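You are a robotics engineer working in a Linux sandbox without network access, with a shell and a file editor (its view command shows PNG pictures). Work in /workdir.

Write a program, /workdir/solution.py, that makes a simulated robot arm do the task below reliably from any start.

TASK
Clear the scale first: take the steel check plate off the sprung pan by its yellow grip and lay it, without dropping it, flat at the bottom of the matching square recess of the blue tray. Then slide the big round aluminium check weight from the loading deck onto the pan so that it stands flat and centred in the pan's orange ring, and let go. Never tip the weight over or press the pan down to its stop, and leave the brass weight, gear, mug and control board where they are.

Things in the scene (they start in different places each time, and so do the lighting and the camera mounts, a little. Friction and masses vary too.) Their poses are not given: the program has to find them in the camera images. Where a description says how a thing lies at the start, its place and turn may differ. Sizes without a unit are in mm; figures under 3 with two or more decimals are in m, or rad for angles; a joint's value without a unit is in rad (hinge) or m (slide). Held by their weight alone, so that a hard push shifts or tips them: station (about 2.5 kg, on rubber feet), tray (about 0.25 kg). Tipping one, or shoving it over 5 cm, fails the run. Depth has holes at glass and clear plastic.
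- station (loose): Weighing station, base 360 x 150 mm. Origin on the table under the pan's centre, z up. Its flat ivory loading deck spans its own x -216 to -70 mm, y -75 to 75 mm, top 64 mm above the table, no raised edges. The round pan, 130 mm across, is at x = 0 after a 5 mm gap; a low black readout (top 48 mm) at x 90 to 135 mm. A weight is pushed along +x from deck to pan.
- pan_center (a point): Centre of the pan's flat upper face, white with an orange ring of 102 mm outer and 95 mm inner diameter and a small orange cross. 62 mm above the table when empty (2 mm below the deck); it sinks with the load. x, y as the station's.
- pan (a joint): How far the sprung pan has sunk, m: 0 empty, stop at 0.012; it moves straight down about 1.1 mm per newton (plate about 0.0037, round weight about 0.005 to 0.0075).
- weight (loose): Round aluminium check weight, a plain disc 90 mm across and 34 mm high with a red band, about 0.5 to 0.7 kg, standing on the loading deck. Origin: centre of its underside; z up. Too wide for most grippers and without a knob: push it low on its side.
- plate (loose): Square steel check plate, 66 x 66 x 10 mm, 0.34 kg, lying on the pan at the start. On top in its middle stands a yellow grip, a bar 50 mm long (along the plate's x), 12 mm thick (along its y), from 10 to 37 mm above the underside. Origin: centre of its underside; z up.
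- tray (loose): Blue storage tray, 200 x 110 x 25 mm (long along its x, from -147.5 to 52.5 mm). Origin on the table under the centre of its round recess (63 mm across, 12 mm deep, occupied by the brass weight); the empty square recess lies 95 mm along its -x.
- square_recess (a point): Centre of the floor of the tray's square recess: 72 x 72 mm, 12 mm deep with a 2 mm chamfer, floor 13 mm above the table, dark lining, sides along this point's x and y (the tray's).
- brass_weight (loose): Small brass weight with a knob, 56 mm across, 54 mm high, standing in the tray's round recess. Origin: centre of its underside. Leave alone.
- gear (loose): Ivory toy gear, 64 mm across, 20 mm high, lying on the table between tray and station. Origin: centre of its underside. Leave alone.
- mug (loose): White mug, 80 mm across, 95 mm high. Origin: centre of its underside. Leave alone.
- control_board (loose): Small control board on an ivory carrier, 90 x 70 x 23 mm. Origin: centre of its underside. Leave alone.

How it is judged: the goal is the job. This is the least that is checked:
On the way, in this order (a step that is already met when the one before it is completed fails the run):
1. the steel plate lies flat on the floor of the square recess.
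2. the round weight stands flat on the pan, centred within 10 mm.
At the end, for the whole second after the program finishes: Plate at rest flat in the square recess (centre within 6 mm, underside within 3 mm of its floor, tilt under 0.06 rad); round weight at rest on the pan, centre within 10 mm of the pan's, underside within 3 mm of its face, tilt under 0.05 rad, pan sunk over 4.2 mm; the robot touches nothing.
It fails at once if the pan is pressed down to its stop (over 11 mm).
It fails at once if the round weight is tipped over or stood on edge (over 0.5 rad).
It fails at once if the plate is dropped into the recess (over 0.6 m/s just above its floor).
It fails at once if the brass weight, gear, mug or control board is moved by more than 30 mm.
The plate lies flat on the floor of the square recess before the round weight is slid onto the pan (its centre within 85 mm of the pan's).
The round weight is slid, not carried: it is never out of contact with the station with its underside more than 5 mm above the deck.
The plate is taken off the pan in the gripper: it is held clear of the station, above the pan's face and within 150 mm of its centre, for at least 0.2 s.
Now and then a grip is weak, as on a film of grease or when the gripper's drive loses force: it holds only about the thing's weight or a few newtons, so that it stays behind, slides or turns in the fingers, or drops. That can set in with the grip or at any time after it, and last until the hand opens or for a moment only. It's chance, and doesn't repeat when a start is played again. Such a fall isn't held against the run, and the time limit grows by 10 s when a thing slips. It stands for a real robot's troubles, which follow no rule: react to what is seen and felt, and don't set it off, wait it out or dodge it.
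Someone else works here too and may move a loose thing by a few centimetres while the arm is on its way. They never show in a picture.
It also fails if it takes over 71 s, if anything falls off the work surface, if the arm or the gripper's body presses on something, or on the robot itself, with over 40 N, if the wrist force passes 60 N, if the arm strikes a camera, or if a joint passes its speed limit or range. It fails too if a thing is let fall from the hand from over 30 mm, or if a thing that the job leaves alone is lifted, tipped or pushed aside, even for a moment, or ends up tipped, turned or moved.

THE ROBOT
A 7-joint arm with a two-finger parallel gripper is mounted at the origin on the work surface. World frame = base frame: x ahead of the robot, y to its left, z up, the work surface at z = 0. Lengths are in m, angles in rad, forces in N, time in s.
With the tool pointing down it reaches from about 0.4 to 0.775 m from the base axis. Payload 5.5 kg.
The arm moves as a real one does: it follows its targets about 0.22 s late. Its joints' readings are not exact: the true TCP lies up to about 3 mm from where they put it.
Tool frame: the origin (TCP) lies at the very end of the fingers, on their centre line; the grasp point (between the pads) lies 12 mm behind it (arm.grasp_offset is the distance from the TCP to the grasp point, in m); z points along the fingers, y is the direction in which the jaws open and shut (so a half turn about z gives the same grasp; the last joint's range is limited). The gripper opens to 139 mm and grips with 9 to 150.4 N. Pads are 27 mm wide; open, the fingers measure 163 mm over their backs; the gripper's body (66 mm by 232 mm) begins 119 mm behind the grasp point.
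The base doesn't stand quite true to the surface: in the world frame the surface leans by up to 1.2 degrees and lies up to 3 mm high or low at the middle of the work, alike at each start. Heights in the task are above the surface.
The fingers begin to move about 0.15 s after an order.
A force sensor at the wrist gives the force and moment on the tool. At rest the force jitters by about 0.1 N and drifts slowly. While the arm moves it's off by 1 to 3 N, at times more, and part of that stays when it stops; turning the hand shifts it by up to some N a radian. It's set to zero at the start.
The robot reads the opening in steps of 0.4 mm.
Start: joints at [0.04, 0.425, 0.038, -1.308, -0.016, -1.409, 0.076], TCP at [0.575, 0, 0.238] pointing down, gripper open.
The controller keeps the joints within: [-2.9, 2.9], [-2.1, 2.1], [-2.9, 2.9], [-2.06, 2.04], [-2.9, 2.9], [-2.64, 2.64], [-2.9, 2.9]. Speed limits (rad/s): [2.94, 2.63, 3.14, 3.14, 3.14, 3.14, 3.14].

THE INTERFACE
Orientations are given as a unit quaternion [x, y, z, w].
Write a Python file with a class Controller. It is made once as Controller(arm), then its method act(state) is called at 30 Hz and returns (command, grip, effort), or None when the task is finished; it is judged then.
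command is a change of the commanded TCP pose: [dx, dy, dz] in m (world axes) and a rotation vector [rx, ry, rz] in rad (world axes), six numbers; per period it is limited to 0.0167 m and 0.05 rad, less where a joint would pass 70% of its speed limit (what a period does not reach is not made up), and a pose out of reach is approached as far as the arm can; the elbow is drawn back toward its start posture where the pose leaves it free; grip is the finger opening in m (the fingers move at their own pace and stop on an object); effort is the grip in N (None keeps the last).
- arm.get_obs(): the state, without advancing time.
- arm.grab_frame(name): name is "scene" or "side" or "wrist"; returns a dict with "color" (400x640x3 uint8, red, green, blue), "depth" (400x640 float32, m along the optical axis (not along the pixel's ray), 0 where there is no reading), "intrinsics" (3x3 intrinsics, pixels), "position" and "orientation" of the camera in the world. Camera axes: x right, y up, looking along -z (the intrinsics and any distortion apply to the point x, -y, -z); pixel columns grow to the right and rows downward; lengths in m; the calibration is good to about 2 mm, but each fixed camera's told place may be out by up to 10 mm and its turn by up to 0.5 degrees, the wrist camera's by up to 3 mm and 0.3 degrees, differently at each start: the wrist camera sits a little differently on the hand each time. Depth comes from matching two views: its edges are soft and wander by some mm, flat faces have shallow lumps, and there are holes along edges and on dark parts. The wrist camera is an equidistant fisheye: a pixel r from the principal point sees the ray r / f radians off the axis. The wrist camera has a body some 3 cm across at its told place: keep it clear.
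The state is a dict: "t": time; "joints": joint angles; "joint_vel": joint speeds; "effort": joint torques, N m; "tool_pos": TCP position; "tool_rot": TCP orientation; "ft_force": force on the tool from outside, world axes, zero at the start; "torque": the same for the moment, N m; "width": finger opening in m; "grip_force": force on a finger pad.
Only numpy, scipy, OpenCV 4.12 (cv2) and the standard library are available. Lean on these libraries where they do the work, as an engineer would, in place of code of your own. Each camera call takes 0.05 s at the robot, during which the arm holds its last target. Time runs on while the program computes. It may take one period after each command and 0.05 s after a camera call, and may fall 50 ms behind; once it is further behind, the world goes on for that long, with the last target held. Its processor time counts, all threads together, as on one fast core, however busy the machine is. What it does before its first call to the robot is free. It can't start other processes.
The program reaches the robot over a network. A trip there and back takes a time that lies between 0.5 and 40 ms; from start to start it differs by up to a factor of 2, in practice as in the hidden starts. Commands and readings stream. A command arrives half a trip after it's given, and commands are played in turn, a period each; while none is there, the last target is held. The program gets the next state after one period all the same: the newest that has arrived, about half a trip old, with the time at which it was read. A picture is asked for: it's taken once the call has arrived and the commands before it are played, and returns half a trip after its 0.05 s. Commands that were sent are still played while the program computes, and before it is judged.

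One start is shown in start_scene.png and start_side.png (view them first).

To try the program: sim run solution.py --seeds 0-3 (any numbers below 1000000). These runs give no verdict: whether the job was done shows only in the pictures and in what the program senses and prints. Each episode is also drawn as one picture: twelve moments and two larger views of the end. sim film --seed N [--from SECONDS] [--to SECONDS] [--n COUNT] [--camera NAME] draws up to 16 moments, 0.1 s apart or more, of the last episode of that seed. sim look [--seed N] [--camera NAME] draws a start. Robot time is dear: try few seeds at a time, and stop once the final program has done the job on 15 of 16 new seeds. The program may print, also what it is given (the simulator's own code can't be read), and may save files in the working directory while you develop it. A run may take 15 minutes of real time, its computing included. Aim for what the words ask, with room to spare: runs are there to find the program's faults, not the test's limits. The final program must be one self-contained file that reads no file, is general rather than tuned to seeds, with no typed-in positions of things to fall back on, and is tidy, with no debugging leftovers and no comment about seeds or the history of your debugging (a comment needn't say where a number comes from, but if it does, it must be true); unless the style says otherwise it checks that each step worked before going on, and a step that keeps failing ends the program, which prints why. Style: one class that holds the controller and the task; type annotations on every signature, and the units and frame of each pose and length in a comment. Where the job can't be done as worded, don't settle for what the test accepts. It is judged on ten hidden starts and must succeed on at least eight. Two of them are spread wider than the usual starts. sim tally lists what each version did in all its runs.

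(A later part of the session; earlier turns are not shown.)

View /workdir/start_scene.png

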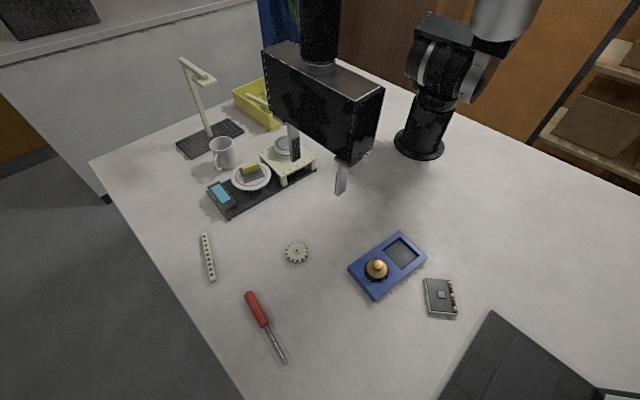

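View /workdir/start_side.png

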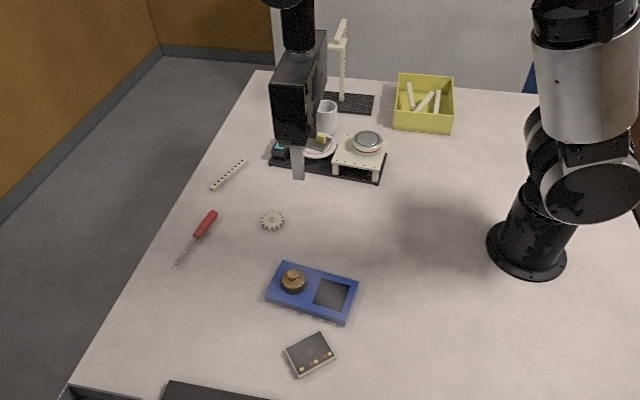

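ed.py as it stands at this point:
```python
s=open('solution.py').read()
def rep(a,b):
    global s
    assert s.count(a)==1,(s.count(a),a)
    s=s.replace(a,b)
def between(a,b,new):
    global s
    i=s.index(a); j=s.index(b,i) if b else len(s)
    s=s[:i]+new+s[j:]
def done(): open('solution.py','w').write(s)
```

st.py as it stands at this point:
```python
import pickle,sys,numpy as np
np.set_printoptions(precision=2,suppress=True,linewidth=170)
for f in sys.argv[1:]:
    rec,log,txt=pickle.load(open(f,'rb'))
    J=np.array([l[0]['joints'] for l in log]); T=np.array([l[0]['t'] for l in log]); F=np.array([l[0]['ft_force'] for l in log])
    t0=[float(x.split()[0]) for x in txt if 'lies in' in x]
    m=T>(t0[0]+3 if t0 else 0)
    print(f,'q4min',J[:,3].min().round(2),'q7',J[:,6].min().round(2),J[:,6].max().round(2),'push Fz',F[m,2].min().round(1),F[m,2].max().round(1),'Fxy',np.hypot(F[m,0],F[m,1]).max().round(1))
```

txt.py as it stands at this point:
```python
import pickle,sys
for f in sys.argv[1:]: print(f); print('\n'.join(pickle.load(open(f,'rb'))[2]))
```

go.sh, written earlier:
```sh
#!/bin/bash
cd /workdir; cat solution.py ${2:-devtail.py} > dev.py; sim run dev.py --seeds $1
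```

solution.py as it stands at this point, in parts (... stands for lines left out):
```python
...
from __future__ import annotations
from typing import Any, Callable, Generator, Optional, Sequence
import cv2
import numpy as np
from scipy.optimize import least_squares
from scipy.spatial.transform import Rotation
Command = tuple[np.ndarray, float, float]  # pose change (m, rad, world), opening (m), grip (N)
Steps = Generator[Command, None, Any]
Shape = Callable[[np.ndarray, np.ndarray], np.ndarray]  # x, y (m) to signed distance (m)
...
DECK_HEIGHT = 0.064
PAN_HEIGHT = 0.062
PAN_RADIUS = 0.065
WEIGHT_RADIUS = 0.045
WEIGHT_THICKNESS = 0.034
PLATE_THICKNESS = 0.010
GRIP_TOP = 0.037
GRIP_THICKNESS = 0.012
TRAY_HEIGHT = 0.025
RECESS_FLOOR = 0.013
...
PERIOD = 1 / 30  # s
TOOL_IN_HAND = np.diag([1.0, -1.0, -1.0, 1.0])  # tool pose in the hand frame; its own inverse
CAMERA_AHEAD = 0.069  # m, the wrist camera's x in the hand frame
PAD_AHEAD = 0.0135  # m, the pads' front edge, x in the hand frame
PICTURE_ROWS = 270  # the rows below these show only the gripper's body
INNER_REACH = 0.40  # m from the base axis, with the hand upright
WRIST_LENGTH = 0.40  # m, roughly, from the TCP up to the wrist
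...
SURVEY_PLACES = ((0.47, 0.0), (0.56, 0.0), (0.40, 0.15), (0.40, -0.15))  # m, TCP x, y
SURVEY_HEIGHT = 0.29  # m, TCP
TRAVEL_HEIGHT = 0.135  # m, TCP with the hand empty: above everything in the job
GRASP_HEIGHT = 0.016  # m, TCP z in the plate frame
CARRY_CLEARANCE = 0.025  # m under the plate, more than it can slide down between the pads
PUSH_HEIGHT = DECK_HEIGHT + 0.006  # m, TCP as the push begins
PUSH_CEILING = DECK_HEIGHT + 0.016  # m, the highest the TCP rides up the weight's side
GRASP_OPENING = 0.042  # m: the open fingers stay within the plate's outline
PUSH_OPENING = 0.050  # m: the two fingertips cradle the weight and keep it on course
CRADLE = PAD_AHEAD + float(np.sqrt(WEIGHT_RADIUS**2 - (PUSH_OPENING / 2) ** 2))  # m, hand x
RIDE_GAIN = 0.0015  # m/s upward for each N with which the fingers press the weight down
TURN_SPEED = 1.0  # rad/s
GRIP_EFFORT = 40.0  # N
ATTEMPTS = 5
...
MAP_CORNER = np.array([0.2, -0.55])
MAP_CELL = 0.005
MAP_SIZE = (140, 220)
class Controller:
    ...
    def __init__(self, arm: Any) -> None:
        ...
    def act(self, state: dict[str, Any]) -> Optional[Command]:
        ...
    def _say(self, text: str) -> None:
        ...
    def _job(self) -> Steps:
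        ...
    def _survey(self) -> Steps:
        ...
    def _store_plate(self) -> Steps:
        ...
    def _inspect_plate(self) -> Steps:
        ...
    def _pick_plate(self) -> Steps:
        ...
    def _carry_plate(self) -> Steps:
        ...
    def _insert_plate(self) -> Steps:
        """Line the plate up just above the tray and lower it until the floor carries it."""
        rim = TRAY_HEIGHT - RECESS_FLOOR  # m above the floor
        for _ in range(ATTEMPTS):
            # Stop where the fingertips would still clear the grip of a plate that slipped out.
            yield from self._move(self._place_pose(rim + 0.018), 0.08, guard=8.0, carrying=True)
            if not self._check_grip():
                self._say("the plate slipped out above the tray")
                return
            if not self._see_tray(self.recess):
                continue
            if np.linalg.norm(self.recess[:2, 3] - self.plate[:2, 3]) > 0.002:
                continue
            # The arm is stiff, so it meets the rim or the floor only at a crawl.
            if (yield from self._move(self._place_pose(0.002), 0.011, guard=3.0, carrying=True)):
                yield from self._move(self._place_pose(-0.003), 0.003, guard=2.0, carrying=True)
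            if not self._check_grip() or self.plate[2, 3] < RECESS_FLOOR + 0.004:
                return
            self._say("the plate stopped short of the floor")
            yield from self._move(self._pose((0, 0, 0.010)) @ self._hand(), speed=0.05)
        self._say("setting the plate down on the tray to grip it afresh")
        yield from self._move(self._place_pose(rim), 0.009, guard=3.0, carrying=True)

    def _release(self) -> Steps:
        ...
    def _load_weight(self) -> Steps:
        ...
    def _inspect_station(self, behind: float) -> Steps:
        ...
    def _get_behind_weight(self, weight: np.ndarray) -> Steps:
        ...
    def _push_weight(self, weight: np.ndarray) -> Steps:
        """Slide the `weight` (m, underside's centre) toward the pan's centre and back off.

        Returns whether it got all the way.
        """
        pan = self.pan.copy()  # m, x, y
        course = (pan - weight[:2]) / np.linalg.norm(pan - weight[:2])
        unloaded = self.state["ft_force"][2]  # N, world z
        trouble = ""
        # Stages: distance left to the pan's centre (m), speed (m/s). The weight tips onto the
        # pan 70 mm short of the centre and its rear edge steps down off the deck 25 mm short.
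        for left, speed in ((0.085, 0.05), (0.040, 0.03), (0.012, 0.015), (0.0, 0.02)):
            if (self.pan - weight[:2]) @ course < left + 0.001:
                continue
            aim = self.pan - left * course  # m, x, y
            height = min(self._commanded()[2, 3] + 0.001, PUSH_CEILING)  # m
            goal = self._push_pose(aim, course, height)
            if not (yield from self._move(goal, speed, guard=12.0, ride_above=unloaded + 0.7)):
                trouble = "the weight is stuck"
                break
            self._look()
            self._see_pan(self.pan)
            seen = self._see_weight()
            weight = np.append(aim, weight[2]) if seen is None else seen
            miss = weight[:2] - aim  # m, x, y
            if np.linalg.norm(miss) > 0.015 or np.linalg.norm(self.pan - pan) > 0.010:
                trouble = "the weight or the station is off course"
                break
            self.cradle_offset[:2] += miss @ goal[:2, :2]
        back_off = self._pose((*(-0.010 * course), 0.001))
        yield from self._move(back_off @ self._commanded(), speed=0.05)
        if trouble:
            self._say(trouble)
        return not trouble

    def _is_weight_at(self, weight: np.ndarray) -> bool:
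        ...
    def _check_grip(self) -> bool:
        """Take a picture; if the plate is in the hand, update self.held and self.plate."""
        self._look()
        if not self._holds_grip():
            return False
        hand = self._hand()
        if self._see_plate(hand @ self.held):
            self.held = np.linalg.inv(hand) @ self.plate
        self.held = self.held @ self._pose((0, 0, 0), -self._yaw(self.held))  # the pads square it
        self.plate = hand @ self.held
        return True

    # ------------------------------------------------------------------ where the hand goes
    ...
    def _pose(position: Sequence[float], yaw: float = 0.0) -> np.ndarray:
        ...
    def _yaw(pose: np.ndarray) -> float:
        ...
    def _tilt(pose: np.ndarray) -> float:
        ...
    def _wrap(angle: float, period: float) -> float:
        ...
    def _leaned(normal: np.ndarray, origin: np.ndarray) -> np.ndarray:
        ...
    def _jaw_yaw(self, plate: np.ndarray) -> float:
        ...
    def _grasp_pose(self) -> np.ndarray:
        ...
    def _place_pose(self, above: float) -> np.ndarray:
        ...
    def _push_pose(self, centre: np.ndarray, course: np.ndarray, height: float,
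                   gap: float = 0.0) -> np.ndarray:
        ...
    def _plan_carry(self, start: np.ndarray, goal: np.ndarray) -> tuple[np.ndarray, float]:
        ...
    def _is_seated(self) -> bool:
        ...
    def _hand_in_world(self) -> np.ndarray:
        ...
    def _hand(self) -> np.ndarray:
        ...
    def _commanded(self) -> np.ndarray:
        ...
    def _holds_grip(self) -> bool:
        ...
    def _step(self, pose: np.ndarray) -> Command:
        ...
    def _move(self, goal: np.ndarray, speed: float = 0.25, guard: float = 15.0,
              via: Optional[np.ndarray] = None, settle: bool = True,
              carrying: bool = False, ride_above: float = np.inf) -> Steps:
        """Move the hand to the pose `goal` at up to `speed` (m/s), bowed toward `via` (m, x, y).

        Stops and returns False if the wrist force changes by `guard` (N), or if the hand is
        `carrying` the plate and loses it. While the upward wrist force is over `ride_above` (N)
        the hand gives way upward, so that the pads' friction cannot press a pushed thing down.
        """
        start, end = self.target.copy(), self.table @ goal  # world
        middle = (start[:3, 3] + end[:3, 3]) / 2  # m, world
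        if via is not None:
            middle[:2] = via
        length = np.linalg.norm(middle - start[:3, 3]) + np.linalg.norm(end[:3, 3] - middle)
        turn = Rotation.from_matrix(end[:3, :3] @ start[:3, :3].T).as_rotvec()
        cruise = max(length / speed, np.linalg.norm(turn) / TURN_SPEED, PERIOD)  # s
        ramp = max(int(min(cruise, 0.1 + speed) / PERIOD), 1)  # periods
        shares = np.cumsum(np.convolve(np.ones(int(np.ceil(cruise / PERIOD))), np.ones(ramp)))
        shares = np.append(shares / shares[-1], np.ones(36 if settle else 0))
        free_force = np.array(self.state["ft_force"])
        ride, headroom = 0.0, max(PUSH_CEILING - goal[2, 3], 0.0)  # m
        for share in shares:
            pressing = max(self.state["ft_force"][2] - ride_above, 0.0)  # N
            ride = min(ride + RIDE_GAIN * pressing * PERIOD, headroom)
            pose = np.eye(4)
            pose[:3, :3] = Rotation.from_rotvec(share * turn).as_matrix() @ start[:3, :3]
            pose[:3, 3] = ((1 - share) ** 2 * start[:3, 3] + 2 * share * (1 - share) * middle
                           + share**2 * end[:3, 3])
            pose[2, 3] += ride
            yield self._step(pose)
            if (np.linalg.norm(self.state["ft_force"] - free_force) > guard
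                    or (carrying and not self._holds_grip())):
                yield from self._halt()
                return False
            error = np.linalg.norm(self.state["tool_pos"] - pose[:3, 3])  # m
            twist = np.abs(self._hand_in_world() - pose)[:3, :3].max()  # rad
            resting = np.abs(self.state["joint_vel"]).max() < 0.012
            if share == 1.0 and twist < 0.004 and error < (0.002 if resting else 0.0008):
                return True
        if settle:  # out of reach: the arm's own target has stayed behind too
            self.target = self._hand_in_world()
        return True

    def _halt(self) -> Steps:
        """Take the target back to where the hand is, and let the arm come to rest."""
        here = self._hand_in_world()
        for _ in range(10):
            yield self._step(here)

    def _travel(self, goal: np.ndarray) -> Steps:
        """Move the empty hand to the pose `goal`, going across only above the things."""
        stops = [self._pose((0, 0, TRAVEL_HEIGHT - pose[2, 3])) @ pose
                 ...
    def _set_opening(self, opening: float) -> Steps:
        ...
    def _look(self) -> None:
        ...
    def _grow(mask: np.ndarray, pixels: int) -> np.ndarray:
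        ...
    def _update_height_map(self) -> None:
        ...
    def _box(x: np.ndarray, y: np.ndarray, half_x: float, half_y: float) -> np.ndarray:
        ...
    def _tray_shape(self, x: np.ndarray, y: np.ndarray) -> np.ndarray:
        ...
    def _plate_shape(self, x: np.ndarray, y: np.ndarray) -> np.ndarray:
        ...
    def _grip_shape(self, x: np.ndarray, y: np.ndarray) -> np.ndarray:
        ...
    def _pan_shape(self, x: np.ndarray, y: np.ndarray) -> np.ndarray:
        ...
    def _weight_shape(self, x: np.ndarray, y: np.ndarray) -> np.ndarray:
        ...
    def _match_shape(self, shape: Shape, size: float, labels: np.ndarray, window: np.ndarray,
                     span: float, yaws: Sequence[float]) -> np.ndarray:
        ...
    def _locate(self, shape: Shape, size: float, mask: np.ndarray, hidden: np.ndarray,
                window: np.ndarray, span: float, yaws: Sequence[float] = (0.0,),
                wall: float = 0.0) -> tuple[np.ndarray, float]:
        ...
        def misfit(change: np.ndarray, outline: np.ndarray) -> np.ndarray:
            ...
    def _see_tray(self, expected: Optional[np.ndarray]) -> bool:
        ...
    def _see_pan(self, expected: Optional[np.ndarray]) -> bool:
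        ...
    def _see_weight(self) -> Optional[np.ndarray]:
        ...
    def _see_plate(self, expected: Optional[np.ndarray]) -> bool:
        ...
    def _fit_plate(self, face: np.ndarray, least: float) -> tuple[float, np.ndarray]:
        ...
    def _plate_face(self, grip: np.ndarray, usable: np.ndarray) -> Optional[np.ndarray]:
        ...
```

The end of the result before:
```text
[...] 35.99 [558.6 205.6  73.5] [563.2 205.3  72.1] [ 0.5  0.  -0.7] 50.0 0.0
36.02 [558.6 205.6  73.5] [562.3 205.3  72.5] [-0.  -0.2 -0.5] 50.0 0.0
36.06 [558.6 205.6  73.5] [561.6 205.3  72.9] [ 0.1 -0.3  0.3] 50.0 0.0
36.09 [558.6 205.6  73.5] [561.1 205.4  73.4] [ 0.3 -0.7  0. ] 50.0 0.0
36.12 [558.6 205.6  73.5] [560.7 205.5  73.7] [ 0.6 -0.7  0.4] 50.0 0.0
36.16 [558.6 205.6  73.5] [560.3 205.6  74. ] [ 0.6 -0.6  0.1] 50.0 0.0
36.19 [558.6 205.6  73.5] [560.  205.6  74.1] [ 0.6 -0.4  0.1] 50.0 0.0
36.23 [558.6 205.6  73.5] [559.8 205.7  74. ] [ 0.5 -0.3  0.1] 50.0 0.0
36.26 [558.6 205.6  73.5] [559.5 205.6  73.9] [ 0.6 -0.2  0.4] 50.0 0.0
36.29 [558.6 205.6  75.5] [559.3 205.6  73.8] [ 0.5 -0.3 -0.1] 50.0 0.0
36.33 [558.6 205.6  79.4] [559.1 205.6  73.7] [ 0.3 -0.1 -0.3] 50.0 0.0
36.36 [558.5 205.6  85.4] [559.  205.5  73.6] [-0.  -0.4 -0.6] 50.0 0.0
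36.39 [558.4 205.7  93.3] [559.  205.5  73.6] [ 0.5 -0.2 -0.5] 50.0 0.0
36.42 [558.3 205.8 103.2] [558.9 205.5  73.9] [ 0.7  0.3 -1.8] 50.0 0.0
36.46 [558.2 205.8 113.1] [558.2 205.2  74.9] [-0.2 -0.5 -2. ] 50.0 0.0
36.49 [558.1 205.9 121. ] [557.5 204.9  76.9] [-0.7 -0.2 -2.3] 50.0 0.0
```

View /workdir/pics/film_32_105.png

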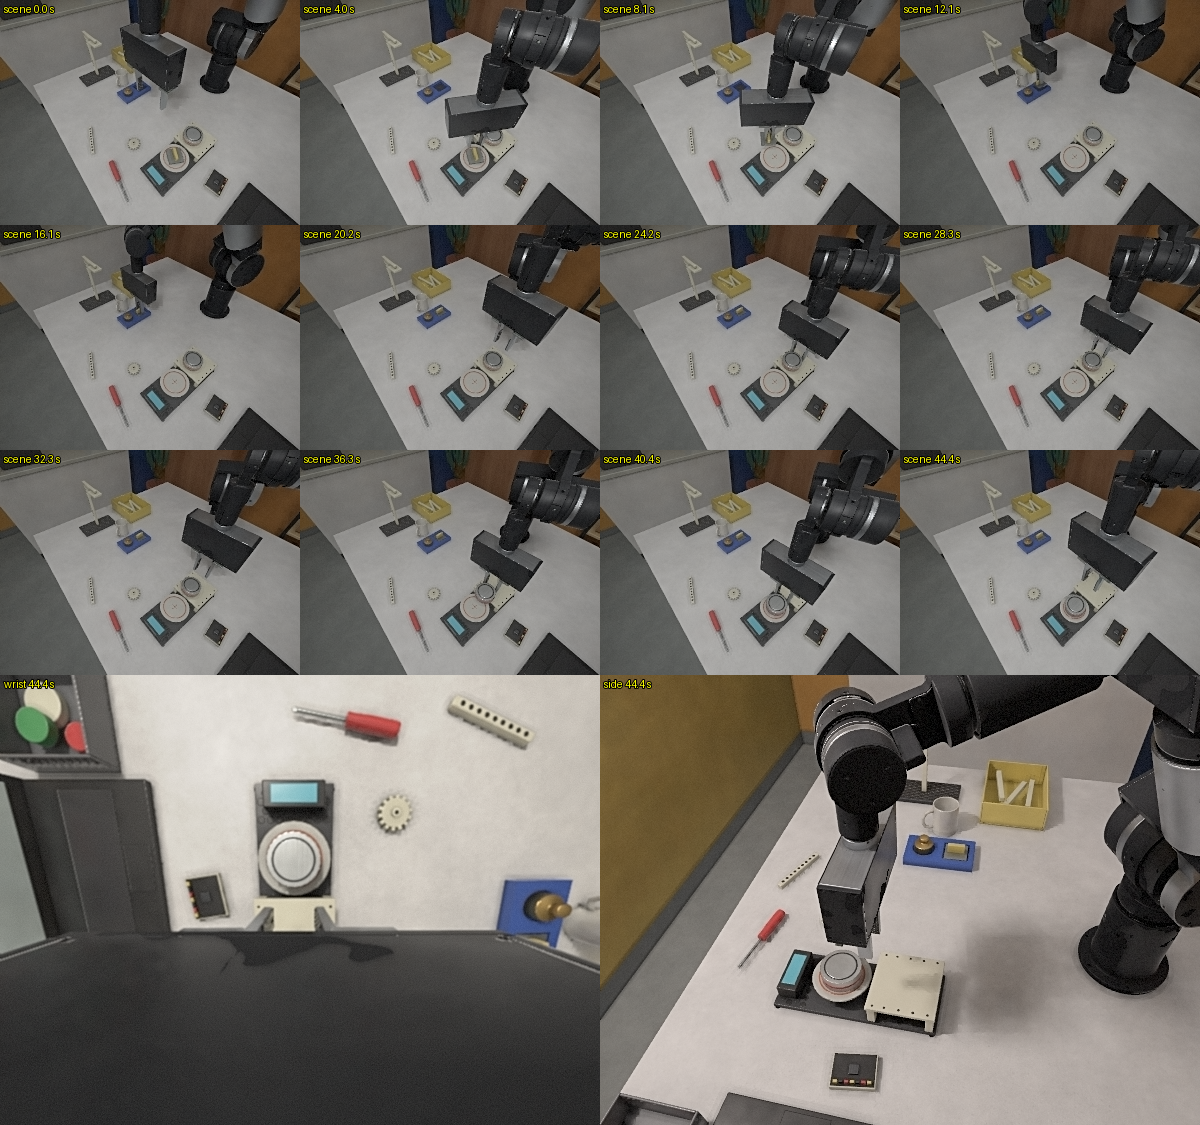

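```bash
cd /workdir; python3 - <<'E'
import pickle,numpy as np,glob
np.set_printoptions(precision=1,suppress=True,linewidth=170)
rec,log,txt=pickle.load(open(glob.glob('data/r*')[0],'rb'))
print('\n'.join(t for t in txt if 11<float(t.split()[0])<17))
i=int(np.argmax([np.linalg.norm(s['ft_force']) for s,p in log]))
for s,p in log[i-22:i+8]: print(round(s['t'],2),p*1e3,s['tool_pos']*1e3,s['ft_force'],round(s['width']*1e3,1),round(s['grip_force'],1))
E
```

```text
11.78 #6   move True 1.20s to [ 428.7 -287.8   59.1] yaw 1.4 tilt 0.002 err [ 0.  -0.   0.6] dF 1.2
11.82 #7 plate True [ 429.7 -291.    43.8] yaw -177.6 tilt 0.000
11.82 #7 held True [  1.   -3.1 -15.6] yaw -0.0 tilt 0.003 w 0.0117 gf 40.0
11.82 #7 tray True [ 431.3 -291.3   13. ] yaw 1.5 tilt 0.000
14.70 #7   move True 2.88s to [ 430.3 -288.2   30.6] yaw 1.5 tilt 0.003 err [-0.1 -0.1  0.7] dF 1.3
15.77 #7   move False 1.07s to [ 430.3 -288.2   25.6] yaw 1.5 tilt 0.003 err [ 0.1 -0.3  3.5] dF 26.2
15.82 #8 plate True [ 431.8 -295.2   13.2] yaw -167.7 tilt 0.000
15.82 #8 held True [  1.3  -6.7 -15.9] yaw -0.0 tilt 0.003 w 0.0117 gf 40.0
16.73 #8   move True 0.33s to [ 430.  -288.3   58.4] yaw 1.5 tilt 0.004 err [ -0.6   0.2 -17.7] dF 2.5
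15.13 [ 429.9 -288.    30. ] [ 429.9 -288.1   30.8] [-0.2  0.2 -3.5] 11.7 40.0
15.17 [ 429.9 -288.    29.9] [ 429.9 -288.1   30.7] [-0.   0.1 -3.4] 11.7 40.0
15.2 [ 429.9 -288.    29.8] [ 429.9 -288.1   30.6] [-0.   0.2 -3.3] 11.7 40.0
15.23 [ 429.9 -288.    29.7] [ 429.9 -288.1   30.5] [ 0.1  0.1 -3.3] 11.7 40.0
15.27 [ 429.9 -288.    29.6] [ 429.9 -288.1   30.3] [ 0.1  0.3 -3.3] 11.7 40.0
15.3 [ 429.9 -288.    29.5] [ 429.9 -288.1   30.2] [-0.1  0.3 -3.1] 11.7 40.0
15.33 [ 429.9 -288.    29.4] [ 429.9 -288.1   30.1] [-0.1  0.1 -3.2] 11.7 40.0
15.37 [ 429.9 -288.    29.3] [ 429.9 -288.1   30. ] [-0.   0.1 -3.2] 11.7 40.0
15.4 [ 429.9 -288.    29.2] [ 429.9 -288.1   29.9] [-0.5  0.2 -1.5] 11.7 40.0
15.43 [ 429.9 -288.1   29.9] [ 429.9 -288.1   29.9] [-0.6  0.7  1.2] 11.7 40.0
15.47 [ 429.9 -288.1   29.9] [ 429.9 -288.1   29.9] [-1.1  1.   3.4] 11.7 40.0
15.5 [ 429.9 -288.1   29.9] [ 429.9 -288.1   29.8] [-1.4  1.9  6.8] 11.7 40.0
15.53 [ 429.9 -288.1   29.9] [ 429.9 -288.2   29.8] [-2.6  3.  10.5] 11.7 40.0
15.57 [ 429.9 -288.1   29.9] [ 429.9 -288.2   29.8] [-2.1  3.2 11.7] 11.7 40.0
15.6 [ 429.9 -288.1   29.9] [ 429.9 -288.2   29.8] [-3.   3.8 14.4] 11.7 40.0
15.63 [ 429.9 -288.1   29.9] [ 429.9 -288.2   29.8] [-2.6  4.2 15.2] 11.7 40.0
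15.67 [ 429.9 -288.1   29.9] [ 429.9 -288.2   29.8] [-3.8  5.1 18.4] 11.7 40.0
15.7 [ 429.9 -288.1   29.9] [ 429.9 -288.3   29.8] [-3.   4.7 18.7] 11.7 40.0
15.73 [ 429.9 -288.1   29.9] [ 429.9 -288.3   29.8] [-4.4  5.8 22. ] 11.7 40.0
15.77 [ 429.9 -288.1   29.9] [ 430.  -288.3   29.8] [-3.6  4.8 22.1] 11.7 40.0
15.93 [ 429.9 -288.1   29.9] [ 430.  -288.4   29.8] [-5.3  7.3 30.9] 11.7 40.0
15.96 [ 429.9 -288.1   29.9] [ 430.  -288.4   29.8] [-5.9  8.  32.4] 11.7 40.0
15.99 [ 429.9 -288.1   29.9] [ 430.  -288.4   29.8] [-5.5  7.8 32.8] 11.7 40.0
16.02 [ 429.9 -288.1   29.9] [ 430.  -288.4   29.8] [-5.5  7.6 30.8] 11.7 40.0
16.06 [ 429.9 -288.1   29.9] [ 430.1 -288.4   29.7] [-0.4  0.7  1.1] 12.9 0.0
16.09 [ 429.9 -288.1   29.9] [ 430.  -288.4   29.6] [ 0.9 -0.6  1. ] 18.4 0.0
16.12 [ 429.9 -288.1   29.9] [ 429.9 -288.3   29.5] [ 0.1 -0.1  0. ] 25.8 0.0
16.16 [ 429.9 -288.1   29.9] [ 429.8 -288.2   29.4] [-0.2  0.  -0.3] 33.6 0.0
16.19 [ 429.9 -288.1   29.9] [ 429.7 -288.2   29.4] [-0.1 -0.1 -0.1] 37.9 0.0
16.23 [ 429.9 -288.1   29.9] [ 429.7 -288.2   29.3] [-0.1 -0.2  0.2] 39.9 0.0
```

```bash
cd /workdir; python3 - <<'E'
from ed import *
rep("yield from self._halt()","yield from self._halt(end[:3, 3] - start[:3, 3])")
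rep('''    def _halt(self) -> Steps:
        """Take the target back to where the hand is, and let the arm come to rest."""
        here = self._hand_in_world()
''','''    def _halt(self, heading: np.ndarray) -> Steps:
        """Stop a move along `heading` (m, world), 1 mm back from here to ease any contact."""
        here = self._hand_in_world()
        here[:3, 3] -= 0.001 * heading / max(np.linalg.norm(heading), 0.001)
''')
between("        # Stages: distance left","            if (self.pan - weight[:2]) @ course",'''        # Stages: distance left to the pan's centre (m), speed (m/s), the hand's rise (m). The
        # fingers rise as they push, or their friction would jam the weight on the deck. It tips
        # onto the pan 70 mm short of the centre and steps down off the deck 25 mm short.
        first = max(float(np.linalg.norm(pan - weight[:2])) - 0.010, 0.0)  # m
        for left, speed, rise in ((first, 0.025, 0.0025), (0.085, 0.04, 0.0015),
                                  (0.040, 0.03, 0.0015), (0.012, 0.015, 0.0), (0.0, 0.02, 0.0)):
''')
rep("self._commanded()[2, 3] + 0.001, PUSH_CEILING","self._commanded()[2, 3] + rise, PUSH_CEILING")
rep("guard=12.0","guard=15.0")
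rep('''            if not self._check_grip() or self.plate[2, 3] < RECESS_FLOOR + 0.004:
                return
''','''            held = self.held
            if not self._check_grip() or self.plate[2, 3] < RECESS_FLOOR + 0.004:
                return
            self.held = held  # down in the recess only the plate's height is seen well
''')
done()
E
mv data/r* old/; ./go.sh 105-106; ./go.sh 6;  python3 st.py data/r*; python3 txt.py data/r* | grep -E "pkl|weight|move" | awk '$1>20 || /pkl/' | cut -c1-120
```

```text
seed 105: ran (34.88 s, 1.29 s of it while the program computed)
  peaks (forces smoothed over 0.04 s; joint_speed as a share of its limit): {'wrist_N': 16.32, 'joint_speed': 0.24}
  printed:
    data/r216115722.pkl
     18.0 s  the plate lies in the recess
     33.5 s  weight 0.8 mm off centre, pan sunk 6.6 mm
     33.5 s  done
seed 106: ran (33.71 s, 1.27 s of it while the program computed)
  peaks (forces smoothed over 0.04 s; joint_speed as a share of its limit): {'wrist_N': 13.74, 'joint_speed': 0.4}
  printed:
    data/r216115723.pkl
     16.9 s  the plate lies in the recess
     32.3 s  weight 1.0 mm off centre, pan sunk 6.2 mm
     32.3 s  done
seed 105 drawn, picture: /workdir/pics/film_35_105.png
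seed 106 drawn, picture: /workdir/pics/film_35_106.png
2 run
seed 6: ran (34.04 s, 1.18 s of it while the program computed)
  peaks (forces smoothed over 0.04 s; joint_speed as a share of its limit): {'wrist_N': 5.69, 'joint_speed': 0.32}
  printed:
    data/r216180521.pkl
     17.4 s  the plate lies in the recess
     32.6 s  weight 0.2 mm off centre, pan sunk 7.4 mm
     32.6 s  done
seed 6 drawn, picture: /workdir/pics/film_36_6.png
1 run
data/r216115722.pkl q4min -1.9 q7 -0.65 0.55 push Fz -2.8 2.5 Fxy 4.9
data/r216115723.pkl q4min -2.01 q7 -0.92 0.65 push Fz -2.8 2.1 Fxy 4.4
data/r216180521.pkl q4min -1.96 q7 -0.12 1.15 push Fz -3.1 2.7 Fxy 5.8
data/r216115722.pkl
20.91 #9   move True 2.88s to [457.3 209.3 180. ] yaw 0.0 tilt 0.000 err [ 0.2 -0.7  0.2] dF 2.8
20.96 #10 weight [485.8 195.2  65.4]
21.36 #10   move True 0.40s to [424.2 188.6 135. ] yaw 6.1 tilt 0.000 err [15.6  9.6 20.7] dF 2.8
22.12 #10   move True 0.77s to [424.2 188.6 108. ] yaw 6.1 tilt 0.000 err [ 0.  -0.1  0.6] dF 3.0
22.18 #11 weight [485.8 195.2  65.4]
23.43 #11   move True 1.25s to [424.2 188.6  70. ] yaw 6.1 tilt 0.000 err [-0.  -0.1  0.7] dF 1.6
23.48 #12 weight [486.1 195.   65.3]
24.72 #12   move True 1.23s to [445.1 190.9  72.5] yaw 6.1 tilt 0.000 err [-0.5 -0.5 -0.2] dF 3.8
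24.77 #13 weight [493.5 193.6  65.7]
26.33 #13   move True 1.56s to [486. 198.  74.] yaw 6.1 tilt 0.000 err [-0.7 -0.1 -0.1] dF 4.3
26.38 #14 weight [533.9 200.4  65.6]
28.38 #14   move True 1.99s to [531.7 203.   75.3] yaw 6.1 tilt 0.000 err [-0.6 -0.2 -0.1] dF 2.8
28.43 #15 weight [580.1 205.5  63.1]
30.48 #15   move True 2.05s to [557.6 205.7  75.2] yaw 6.1 tilt 0.000 err [-0.7 -0.2 -0.1] dF 1.4
30.53 #16 weight [605.8 208.2  57.3]
31.45 #16   move True 0.92s to [568.8 207.   75.1] yaw 6.1 tilt 0.000 err [-0.7 -0.3 -0.2] dF 1.1
31.50 #17 weight [616.6 209.3  57.2]
32.22 #17   move True 0.72s to [558.8 205.9  76.1] yaw 6.1 tilt 0.000 err [0.7 0.  0.3] dF 2.3
32.55 #17   move True 0.33s to [558.8 205.9 135. ] yaw 6.1 tilt 0.000 err [ -1.1  -0.  -35.4] dF 2.7
33.42 #17   move True 0.87s to [547.8 209.6 180. ] yaw 0.0 tilt 0.000 err [-0.3 -0.4 -1.2] dF 3.1
33.48 #18 weight [616.3 209.5  56.8]
33.48 #18 SAY weight 0.8 mm off centre, pan sunk 6.6 mm
data/r216115723.pkl
20.45 #10   move True 0.70s to [377.6 -73.1 108. ] yaw -3.6 tilt 0.038 err [ 0.5 -0.2  1. ] dF 2.7
20.51 #11 weight [439.4 -77.4  65. ]
21.71 #11   move True 1.20s to [377.6 -73.1  70. ] yaw -3.6 tilt 0.038 err [ 0.  -0.1  0.7] dF 1.0
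21.76 #12 weight [439.5 -77.6  65. ]
22.89 #12   move True 1.13s to [398.6 -74.5  72.6] yaw -3.6 tilt 0.000 err [-1.4 -0.  -0.2] dF 4.1
22.94 #13 weight [445.6 -78.   65.2]
25.13 #13   move True 2.19s to [465.8 -78.1  74.2] yaw -3.6 tilt 0.000 err [-0.7 -0.1 -0. ] dF 2.4
25.19 #14 weight [513.1 -81.8  65.5]
27.14 #14   move True 1.95s to [510.8 -81.   75.6] yaw -3.6 tilt 0.000 err [-0.7 -0.1 -0. ] dF 3.0
27.19 #15 weight [558.6 -84.6  62.9]
29.27 #15   move True 2.08s to [537.  -82.5  75.5] yaw -3.6 tilt 0.000 err [-0.7 -0.1 -0.1] dF 1.7
29.32 #16 weight [584.9 -86.   57.6]
30.27 #16   move True 0.95s to [548.5 -83.3  75.4] yaw -3.6 tilt 0.000 err [-0.7 -0.1 -0.2] dF 0.8
30.33 #17 weight [596.  -86.9  57.5]
31.08 #17   move True 0.75s to [538.5 -82.7  76.4] yaw -3.6 tilt 0.000 err [ 0.5 -0.3  0.1] dF 2.8
31.42 #17   move True 0.33s to [538.5 -82.7 135. ] yaw -3.6 tilt 0.000 err [ -0.9   0.3 -35.2] dF 2.9
32.25 #17   move True 0.83s to [527.1 -86.9 180. ] yaw 0.0 tilt 0.000 err [-0.2  0.1 -1.5] dF 2.7
32.30 #18 weight [595.7 -86.6  56.9]
32.30 #18 SAY weight 1.0 mm off centre, pan sunk 6.2 mm
data/r216180521.pkl
20.27 #10   move True 0.52s to [356.8 246.5 135. ] yaw -4.5 tilt 0.000 err [20.  -7.1 17.5] dF 2.7
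21.04 #10   move True 0.77s to [356.8 246.5 108. ] yaw -4.5 tilt 0.000 err [ 0.2 -0.2  0.6] dF 3.5
21.10 #11 weight [418.4 241.7  65. ]
22.30 #11   move True 1.20s to [356.8 246.5  70. ] yaw -4.5 tilt 0.000 err [-0.  -0.1  0.8] dF 1.6
22.35 #12 weight [418.4 241.9  65. ]
23.58 #12   move True 1.23s to [377.8 244.9  72.7] yaw -4.5 tilt 0.000 err [-0.6 -0.4 -0.2] dF 3.7
23.63 #13 weight [424.7 240.   65. ]
25.57 #13   move True 1.93s to [436.4 241.5  74. ] yaw -4.5 tilt 0.000 err [-0.7 -0.  -0. ] dF 2.8
25.62 #14 weight [482.7 236.8  65.2]
27.57 #14   move True 1.95s to [481.7 238.2  75.3] yaw -4.5 tilt 0.000 err [-0.6 -0.2  0.5] dF 4.0
27.62 #15 weight [528.5 233.3  62.6]
29.69 #15   move True 2.07s to [508.6 236.1  75.7] yaw -4.5 tilt 0.000 err [-0.6 -0.1 -0.1] dF 1.4
29.74 #16 weight [555.3 231.2  56. ]
30.70 #16   move True 0.96s to [520.5 235.1  75.5] yaw -4.5 tilt 0.000 err [-0.7 -0.2 -0.2] dF 1.1
30.75 #17 weight [567.  230.2  55.9]
31.42 #17   move True 0.67s to [510.6 235.9  76.5] yaw -4.5 tilt 0.000 err [ 0.7 -0.   0.2] dF 2.4
31.75 #17   move True 0.33s to [510.6 235.9 135. ] yaw -4.5 tilt 0.000 err [ -1.   -0.4 -35.2] dF 3.2
32.58 #17   move True 0.83s to [497.7 230.  180. ] yaw 0.0 tilt 0.000 err [-0.2 -0.2 -1.6] dF 3.2
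32.64 #18 weight [566.9 229.6  55.6]
32.64 #18 SAY weight 0.2 mm off centre, pan sunk 7.4 mm
```

```bash
cd /workdir; md5sum solution.py; sim run solution.py --seeds 200-207 | grep -v drawn; sim run solution.py --seeds 208-215 | grep -v drawn
```

```text
4a298de4fd5dc865b77c3a039fcc32ff  solution.py
seed 200: ran (31.77 s, 0.93 s of it while the program computed)
  peaks (forces smoothed over 0.04 s; joint_speed as a share of its limit): {'wrist_N': 4.52, 'joint_speed': 0.35}
  printed:
     16.3 s  the plate lies in the recess
     30.4 s  weight 0.5 mm off centre, pan sunk 7.2 mm
     30.4 s  done
seed 201: ran (34.61 s, 1.01 s of it while the program computed)
  peaks (forces smoothed over 0.04 s; joint_speed as a share of its limit): {'wrist_N': 4.4, 'joint_speed': 0.21}
  printed:
     17.7 s  the plate lies in the recess
     33.3 s  weight 0.0 mm off centre, pan sunk 6.7 mm
     33.3 s  done
seed 202: ran (34.48 s, 1.07 s of it while the program computed)
  peaks (forces smoothed over 0.04 s; joint_speed as a share of its limit): {'wrist_N': 13.63, 'joint_speed': 0.27}
  printed:
     17.8 s  the plate lies in the recess
     33.2 s  weight 0.8 mm off centre, pan sunk 5.9 mm
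     33.2 s  done
seed 203: ran (32.46 s, 1.07 s of it while the program computed)
  peaks (forces smoothed over 0.04 s; joint_speed as a share of its limit): {'wrist_N': 7.66, 'joint_speed': 0.2}
  printed:
     16.7 s  the plate lies in the recess
     31.1 s  weight 1.1 mm off centre, pan sunk 6.6 mm
     31.1 s  done
seed 204: ran (34.23 s, 1.27 s of it while the program computed)
  peaks (forces smoothed over 0.04 s; joint_speed as a share of its limit): {'wrist_N': 10.79, 'joint_speed': 0.25}
  printed:
     18.2 s  the plate lies in the recess
     32.9 s  weight 0.7 mm off centre, pan sunk 6.4 mm
     32.9 s  done
seed 205: ran (32.49 s, 1.21 s of it while the program computed)
  peaks (forces smoothed over 0.04 s; joint_speed as a share of its limit): {'wrist_N': 4.29, 'joint_speed': 0.33}
  printed:
     16.5 s  the plate lies in the recess
     31.2 s  weight 0.7 mm off centre, pan sunk 7.4 mm
     31.2 s  done
seed 206: ran (34.29 s, 1.03 s of it while the program computed)
  peaks (forces smoothed over 0.04 s; joint_speed as a share of its limit): {'wrist_N': 7.23, 'joint_speed': 0.26}
  printed:
     17.8 s  the plate lies in the recess
     32.9 s  weight 0.7 mm off centre, pan sunk 5.8 mm
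     32.9 s  done
seed 207: ran (33.02 s, 1.21 s of it while the program computed)
  peaks (forces smoothed over 0.04 s; joint_speed as a share of its limit): {'wrist_N': 10.93, 'joint_speed': 0.21}
  printed:
     17.3 s  the plate lies in the recess
     31.7 s  weight 1.1 mm off centre, pan sunk 7.0 mm
     31.7 s  done
8 run
seed 208: ran (34.02 s, 1.33 s of it while the program computed)
  peaks (forces smoothed over 0.04 s; joint_speed as a share of its limit): {'wrist_N': 9.15, 'joint_speed': 0.31}
  printed:
     17.6 s  the plate lies in the recess
     32.7 s  weight 0.9 mm off centre, pan sunk 7.4 mm
     32.7 s  done
seed 209: ran (34.48 s, 1.1 s of it while the program computed)
  peaks (forces smoothed over 0.04 s; joint_speed as a share of its limit): {'wrist_N': 4.98, 'joint_speed': 0.35}
  printed:
     17.8 s  the plate lies in the recess
     33.2 s  weight 0.4 mm off centre, pan sunk 6.8 mm
     33.2 s  done
seed 210: ran (33.88 s, 1.18 s of it while the program computed)
  peaks (forces smoothed over 0.04 s; joint_speed as a share of its limit): {'wrist_N': 4.41, 'joint_speed': 0.23}
  printed:
     17.5 s  the plate lies in the recess
     32.5 s  weight 1.0 mm off centre, pan sunk 6.2 mm
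     32.5 s  done
seed 211: ran (32.53 s, 1.29 s of it while the program computed)
  peaks (forces smoothed over 0.04 s; joint_speed as a share of its limit): {'wrist_N': 7.51, 'joint_speed': 0.21}
  printed:
     16.7 s  the plate lies in the recess
     31.2 s  weight 0.6 mm off centre, pan sunk 7.5 mm
     31.2 s  done
seed 212: ran (34.58 s, 1.26 s of it while the program computed)
  peaks (forces smoothed over 0.04 s; joint_speed as a share of its limit): {'wrist_N': 4.35, 'joint_speed': 0.24}
  printed:
     18.1 s  the plate lies in the recess
     33.2 s  weight 0.7 mm off centre, pan sunk 6.6 mm
     33.2 s  done
seed 213: ran (34.29 s, 1.06 s of it while the program computed)
  peaks (forces smoothed over 0.04 s; joint_speed as a share of its limit): {'wrist_N': 10.94, 'joint_speed': 0.31}
  printed:
     17.5 s  the plate lies in the recess
     33.0 s  weight 0.8 mm off centre, pan sunk 6.8 mm
     33.0 s  done
seed 214: ran (33.41 s, 1.24 s of it while the program computed)
  peaks (forces smoothed over 0.04 s; joint_speed as a share of its limit): {'wrist_N': 4.26, 'joint_speed': 0.29}
  printed:
     17.0 s  the plate lies in the recess
     32.0 s  weight 0.4 mm off centre, pan sunk 5.9 mm
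     32.0 s  done
seed 215: ran (35.0 s, 1.28 s of it while the program computed)
  peaks (forces smoothed over 0.04 s; joint_speed as a share of its limit): {'wrist_N': 9.31, 'joint_speed': 0.24}
  printed:
     17.8 s  the plate lies in the recess
     33.6 s  weight 0.7 mm off centre, pan sunk 6.2 mm
     33.6 s  done
8 run
```

```bash
cd /workdir; python3 - <<'E'
import cv2,glob,numpy as np
I=[cv2.imread(glob.glob(f'pics/film_*_{s}.png')[0]) for s in range(200,216)]
W=[i[675:945,:600] for i in I]
cv2.imwrite('m.png',np.vstack([np.hstack(W[k:k+4]) for k in range(0,16,4)]))
S=[np.hstack([i[0:225,0:300],i[450:675,900:1200]]) for i in I]
cv2.imwrite('m2.png',np.vstack([np.hstack(S[k:k+4]) for k in range(0,16,4)]))
E
sim tally; md5sum solution.py; awk 'length>100' solution.py; grep -nE "seed|open\(|lambda|^class" solution.py; python3 - <<'E'
import ast
t=ast.parse(open('/workdir/solution.py').read())
print([f.name for f in ast.walk(t) if isinstance(f,ast.FunctionDef) and (f.returns is None or any(a.annotation is None and a.arg!='self' for a in f.args.args))])
E
rm -rf old data dev*.py __pycache__
```

View /workdir/m.png

View /workdir/m2.png

```text
versions 1-6: 16 runs
version 7, dev_14.py: 1 runs, on seeds 14; peak wrist force 6 N, highest fall 50 mm, largest shift of a thing to be left alone 0 mm
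version 8, dev_15.py: 1 runs, on seeds 15; peak wrist force 24 N, highest fall 0 mm, largest shift of a thing to be left alone 0 mm
version 9, dev_16.py: 1 runs, on seeds 16; peak wrist force 8 N, highest fall 0 mm, largest shift of a thing to be left alone 0 mm
version 10, dev_6.py: 1 runs, on seeds 6; peak wrist force 12 N, highest fall 0 mm, largest shift of a thing to be left alone 0 mm
version 11, dev_16.py: 1 runs, on seeds 16; peak wrist force 7 N, highest fall 0 mm, largest shift of a thing to be left alone 0 mm
version 12, dev_6.py: 1 runs, on seeds 6; peak wrist force 12 N, highest fall 0 mm, largest shift of a thing to be left alone 0 mm
version 13, dev_17.py: 1 runs, on seeds 17; peak wrist force 16 N, highest fall 0 mm, largest shift of a thing to be left alone 0 mm
version 14, dev_18.py: 1 runs, on seeds 18; peak wrist force 6 N, highest fall 22 mm, largest shift of a thing to be left alone 0 mm
version 15, solution.py: 8 runs, on seeds 100-107; peak wrist force 31 N, highest fall 0 mm, largest shift of a thing to be left alone 0 mm
version 16, dev.py: 1 runs, on seeds 105; peak wrist force 33 N, highest fall 0 mm, largest shift of a thing to be left alone 0 mm
version 17, dev.py: 3 runs, on seeds 6,105-106; peak wrist force 16 N, highest fall 0 mm, largest shift of a thing to be left alone 0 mm
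version 18, solution.py as it stands: 16 runs, on seeds 200-215; peak wrist force 14 N, highest fall 0 mm, largest shift of a thing to be left alone 0 mm
4a298de4fd5dc865b77c3a039fcc32ff  solution.py
67:class Controller:
[]
```

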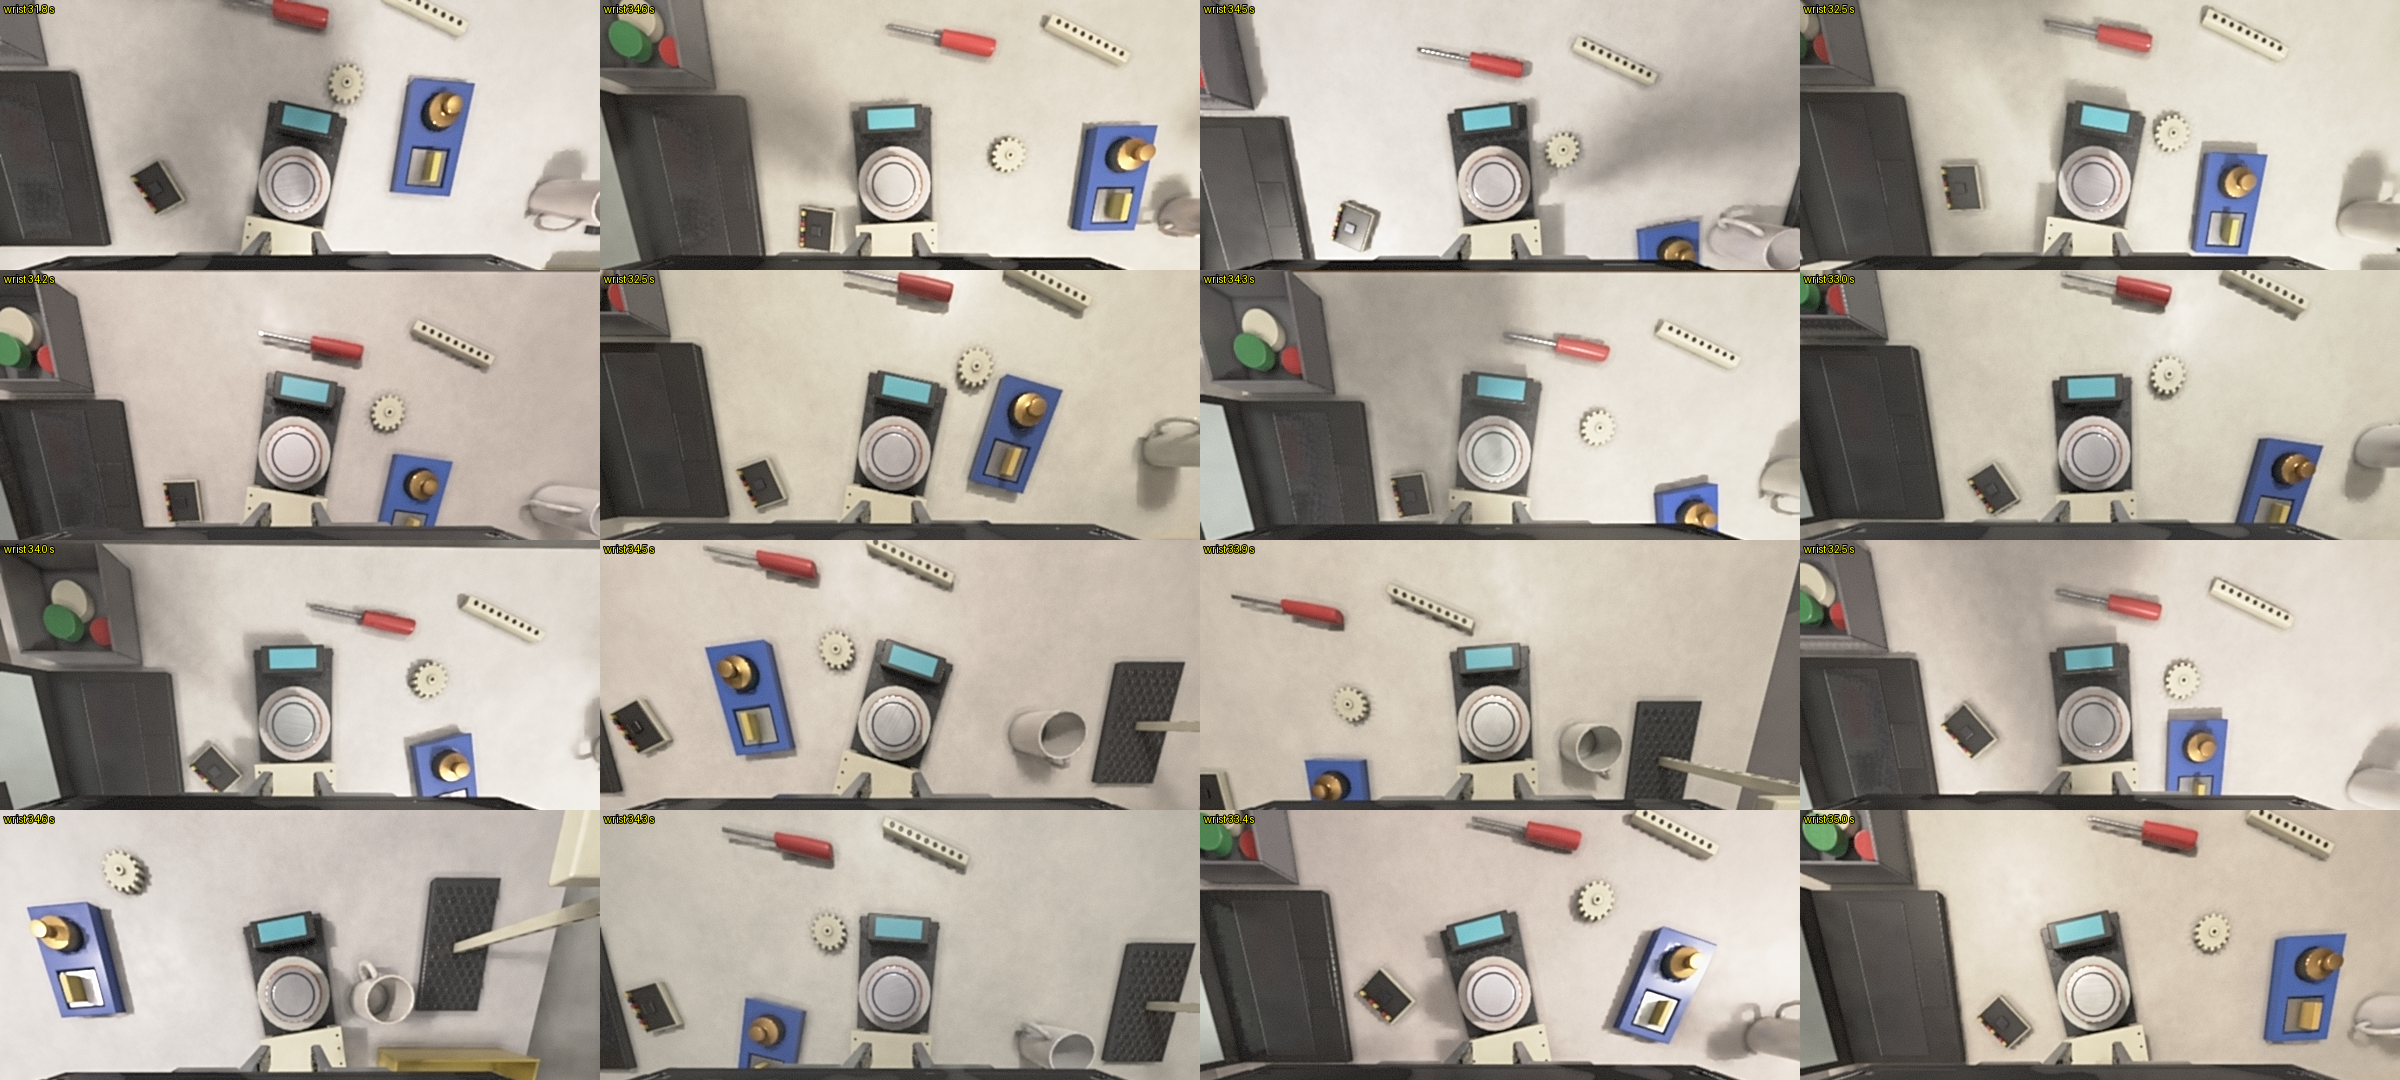

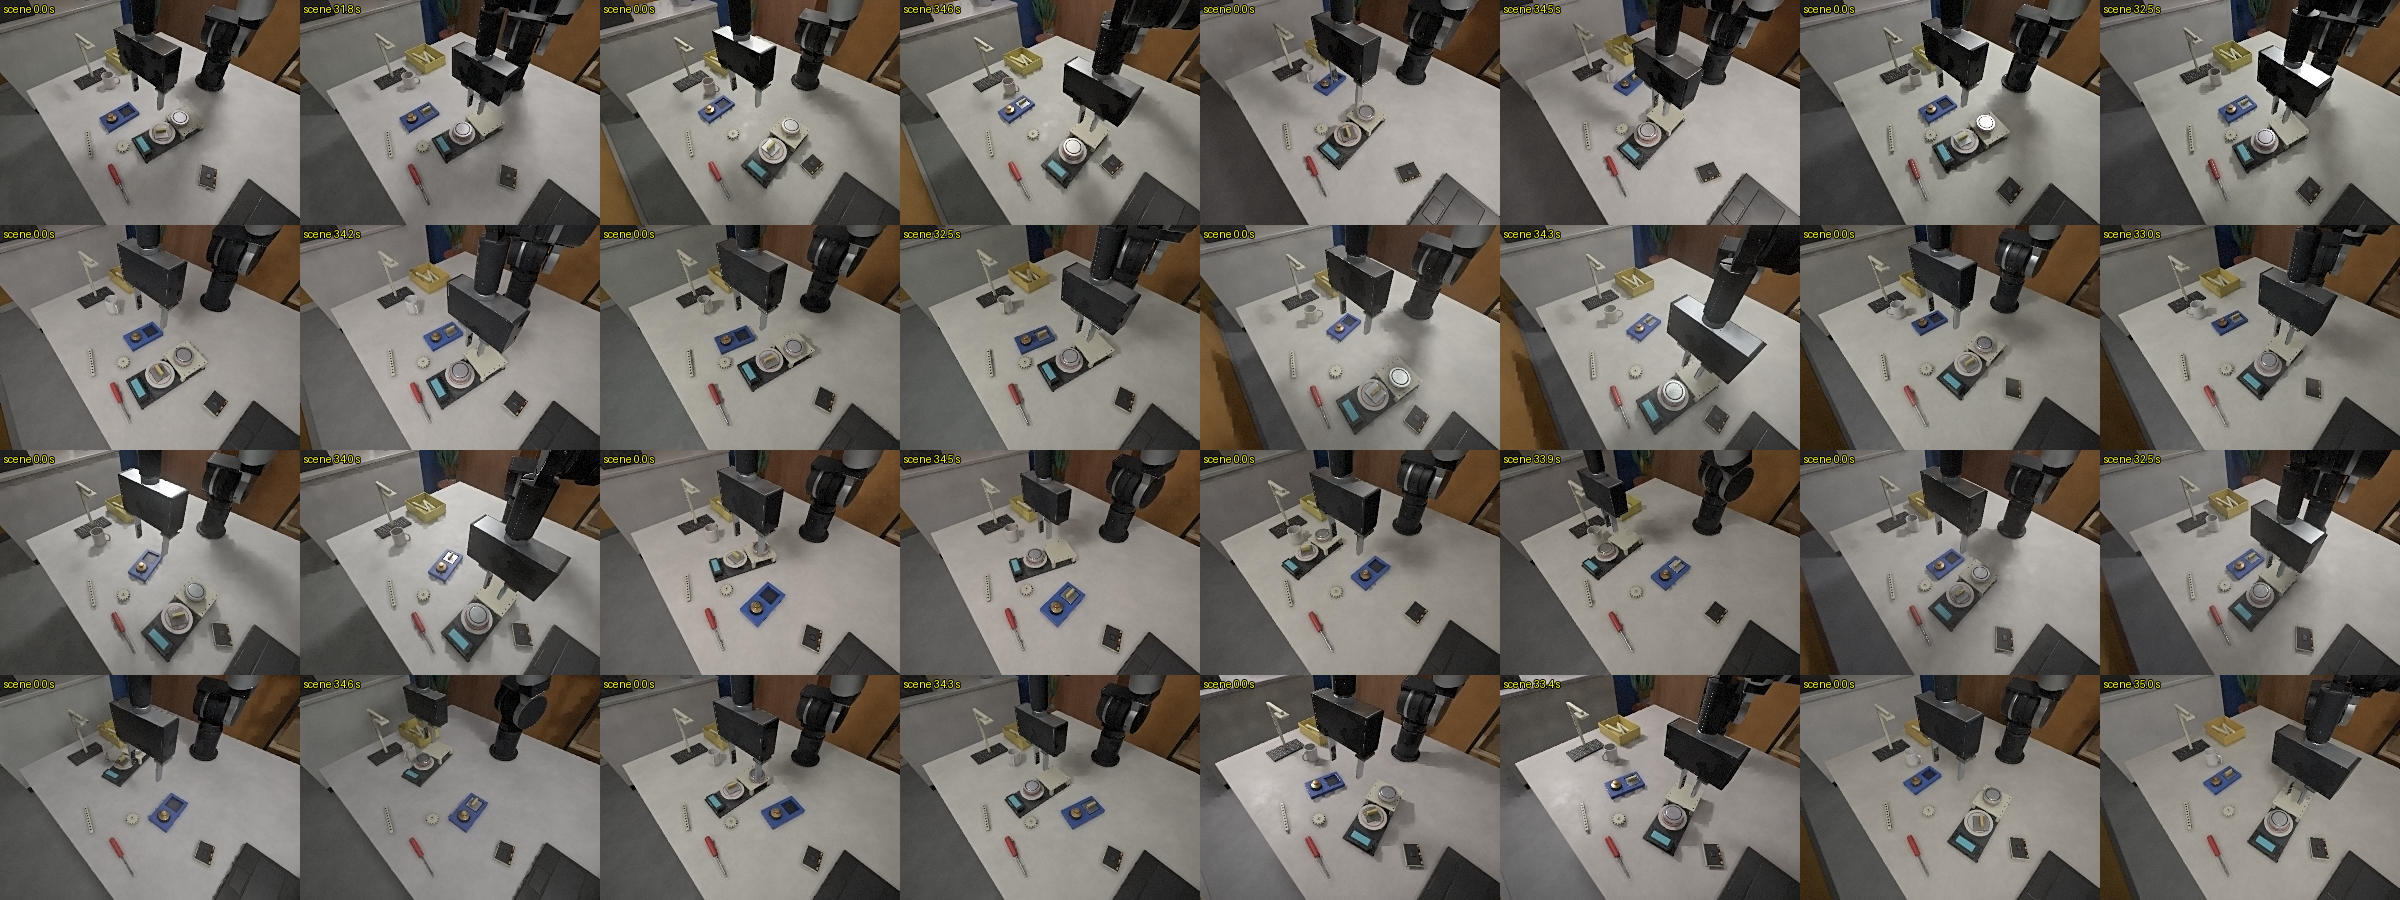

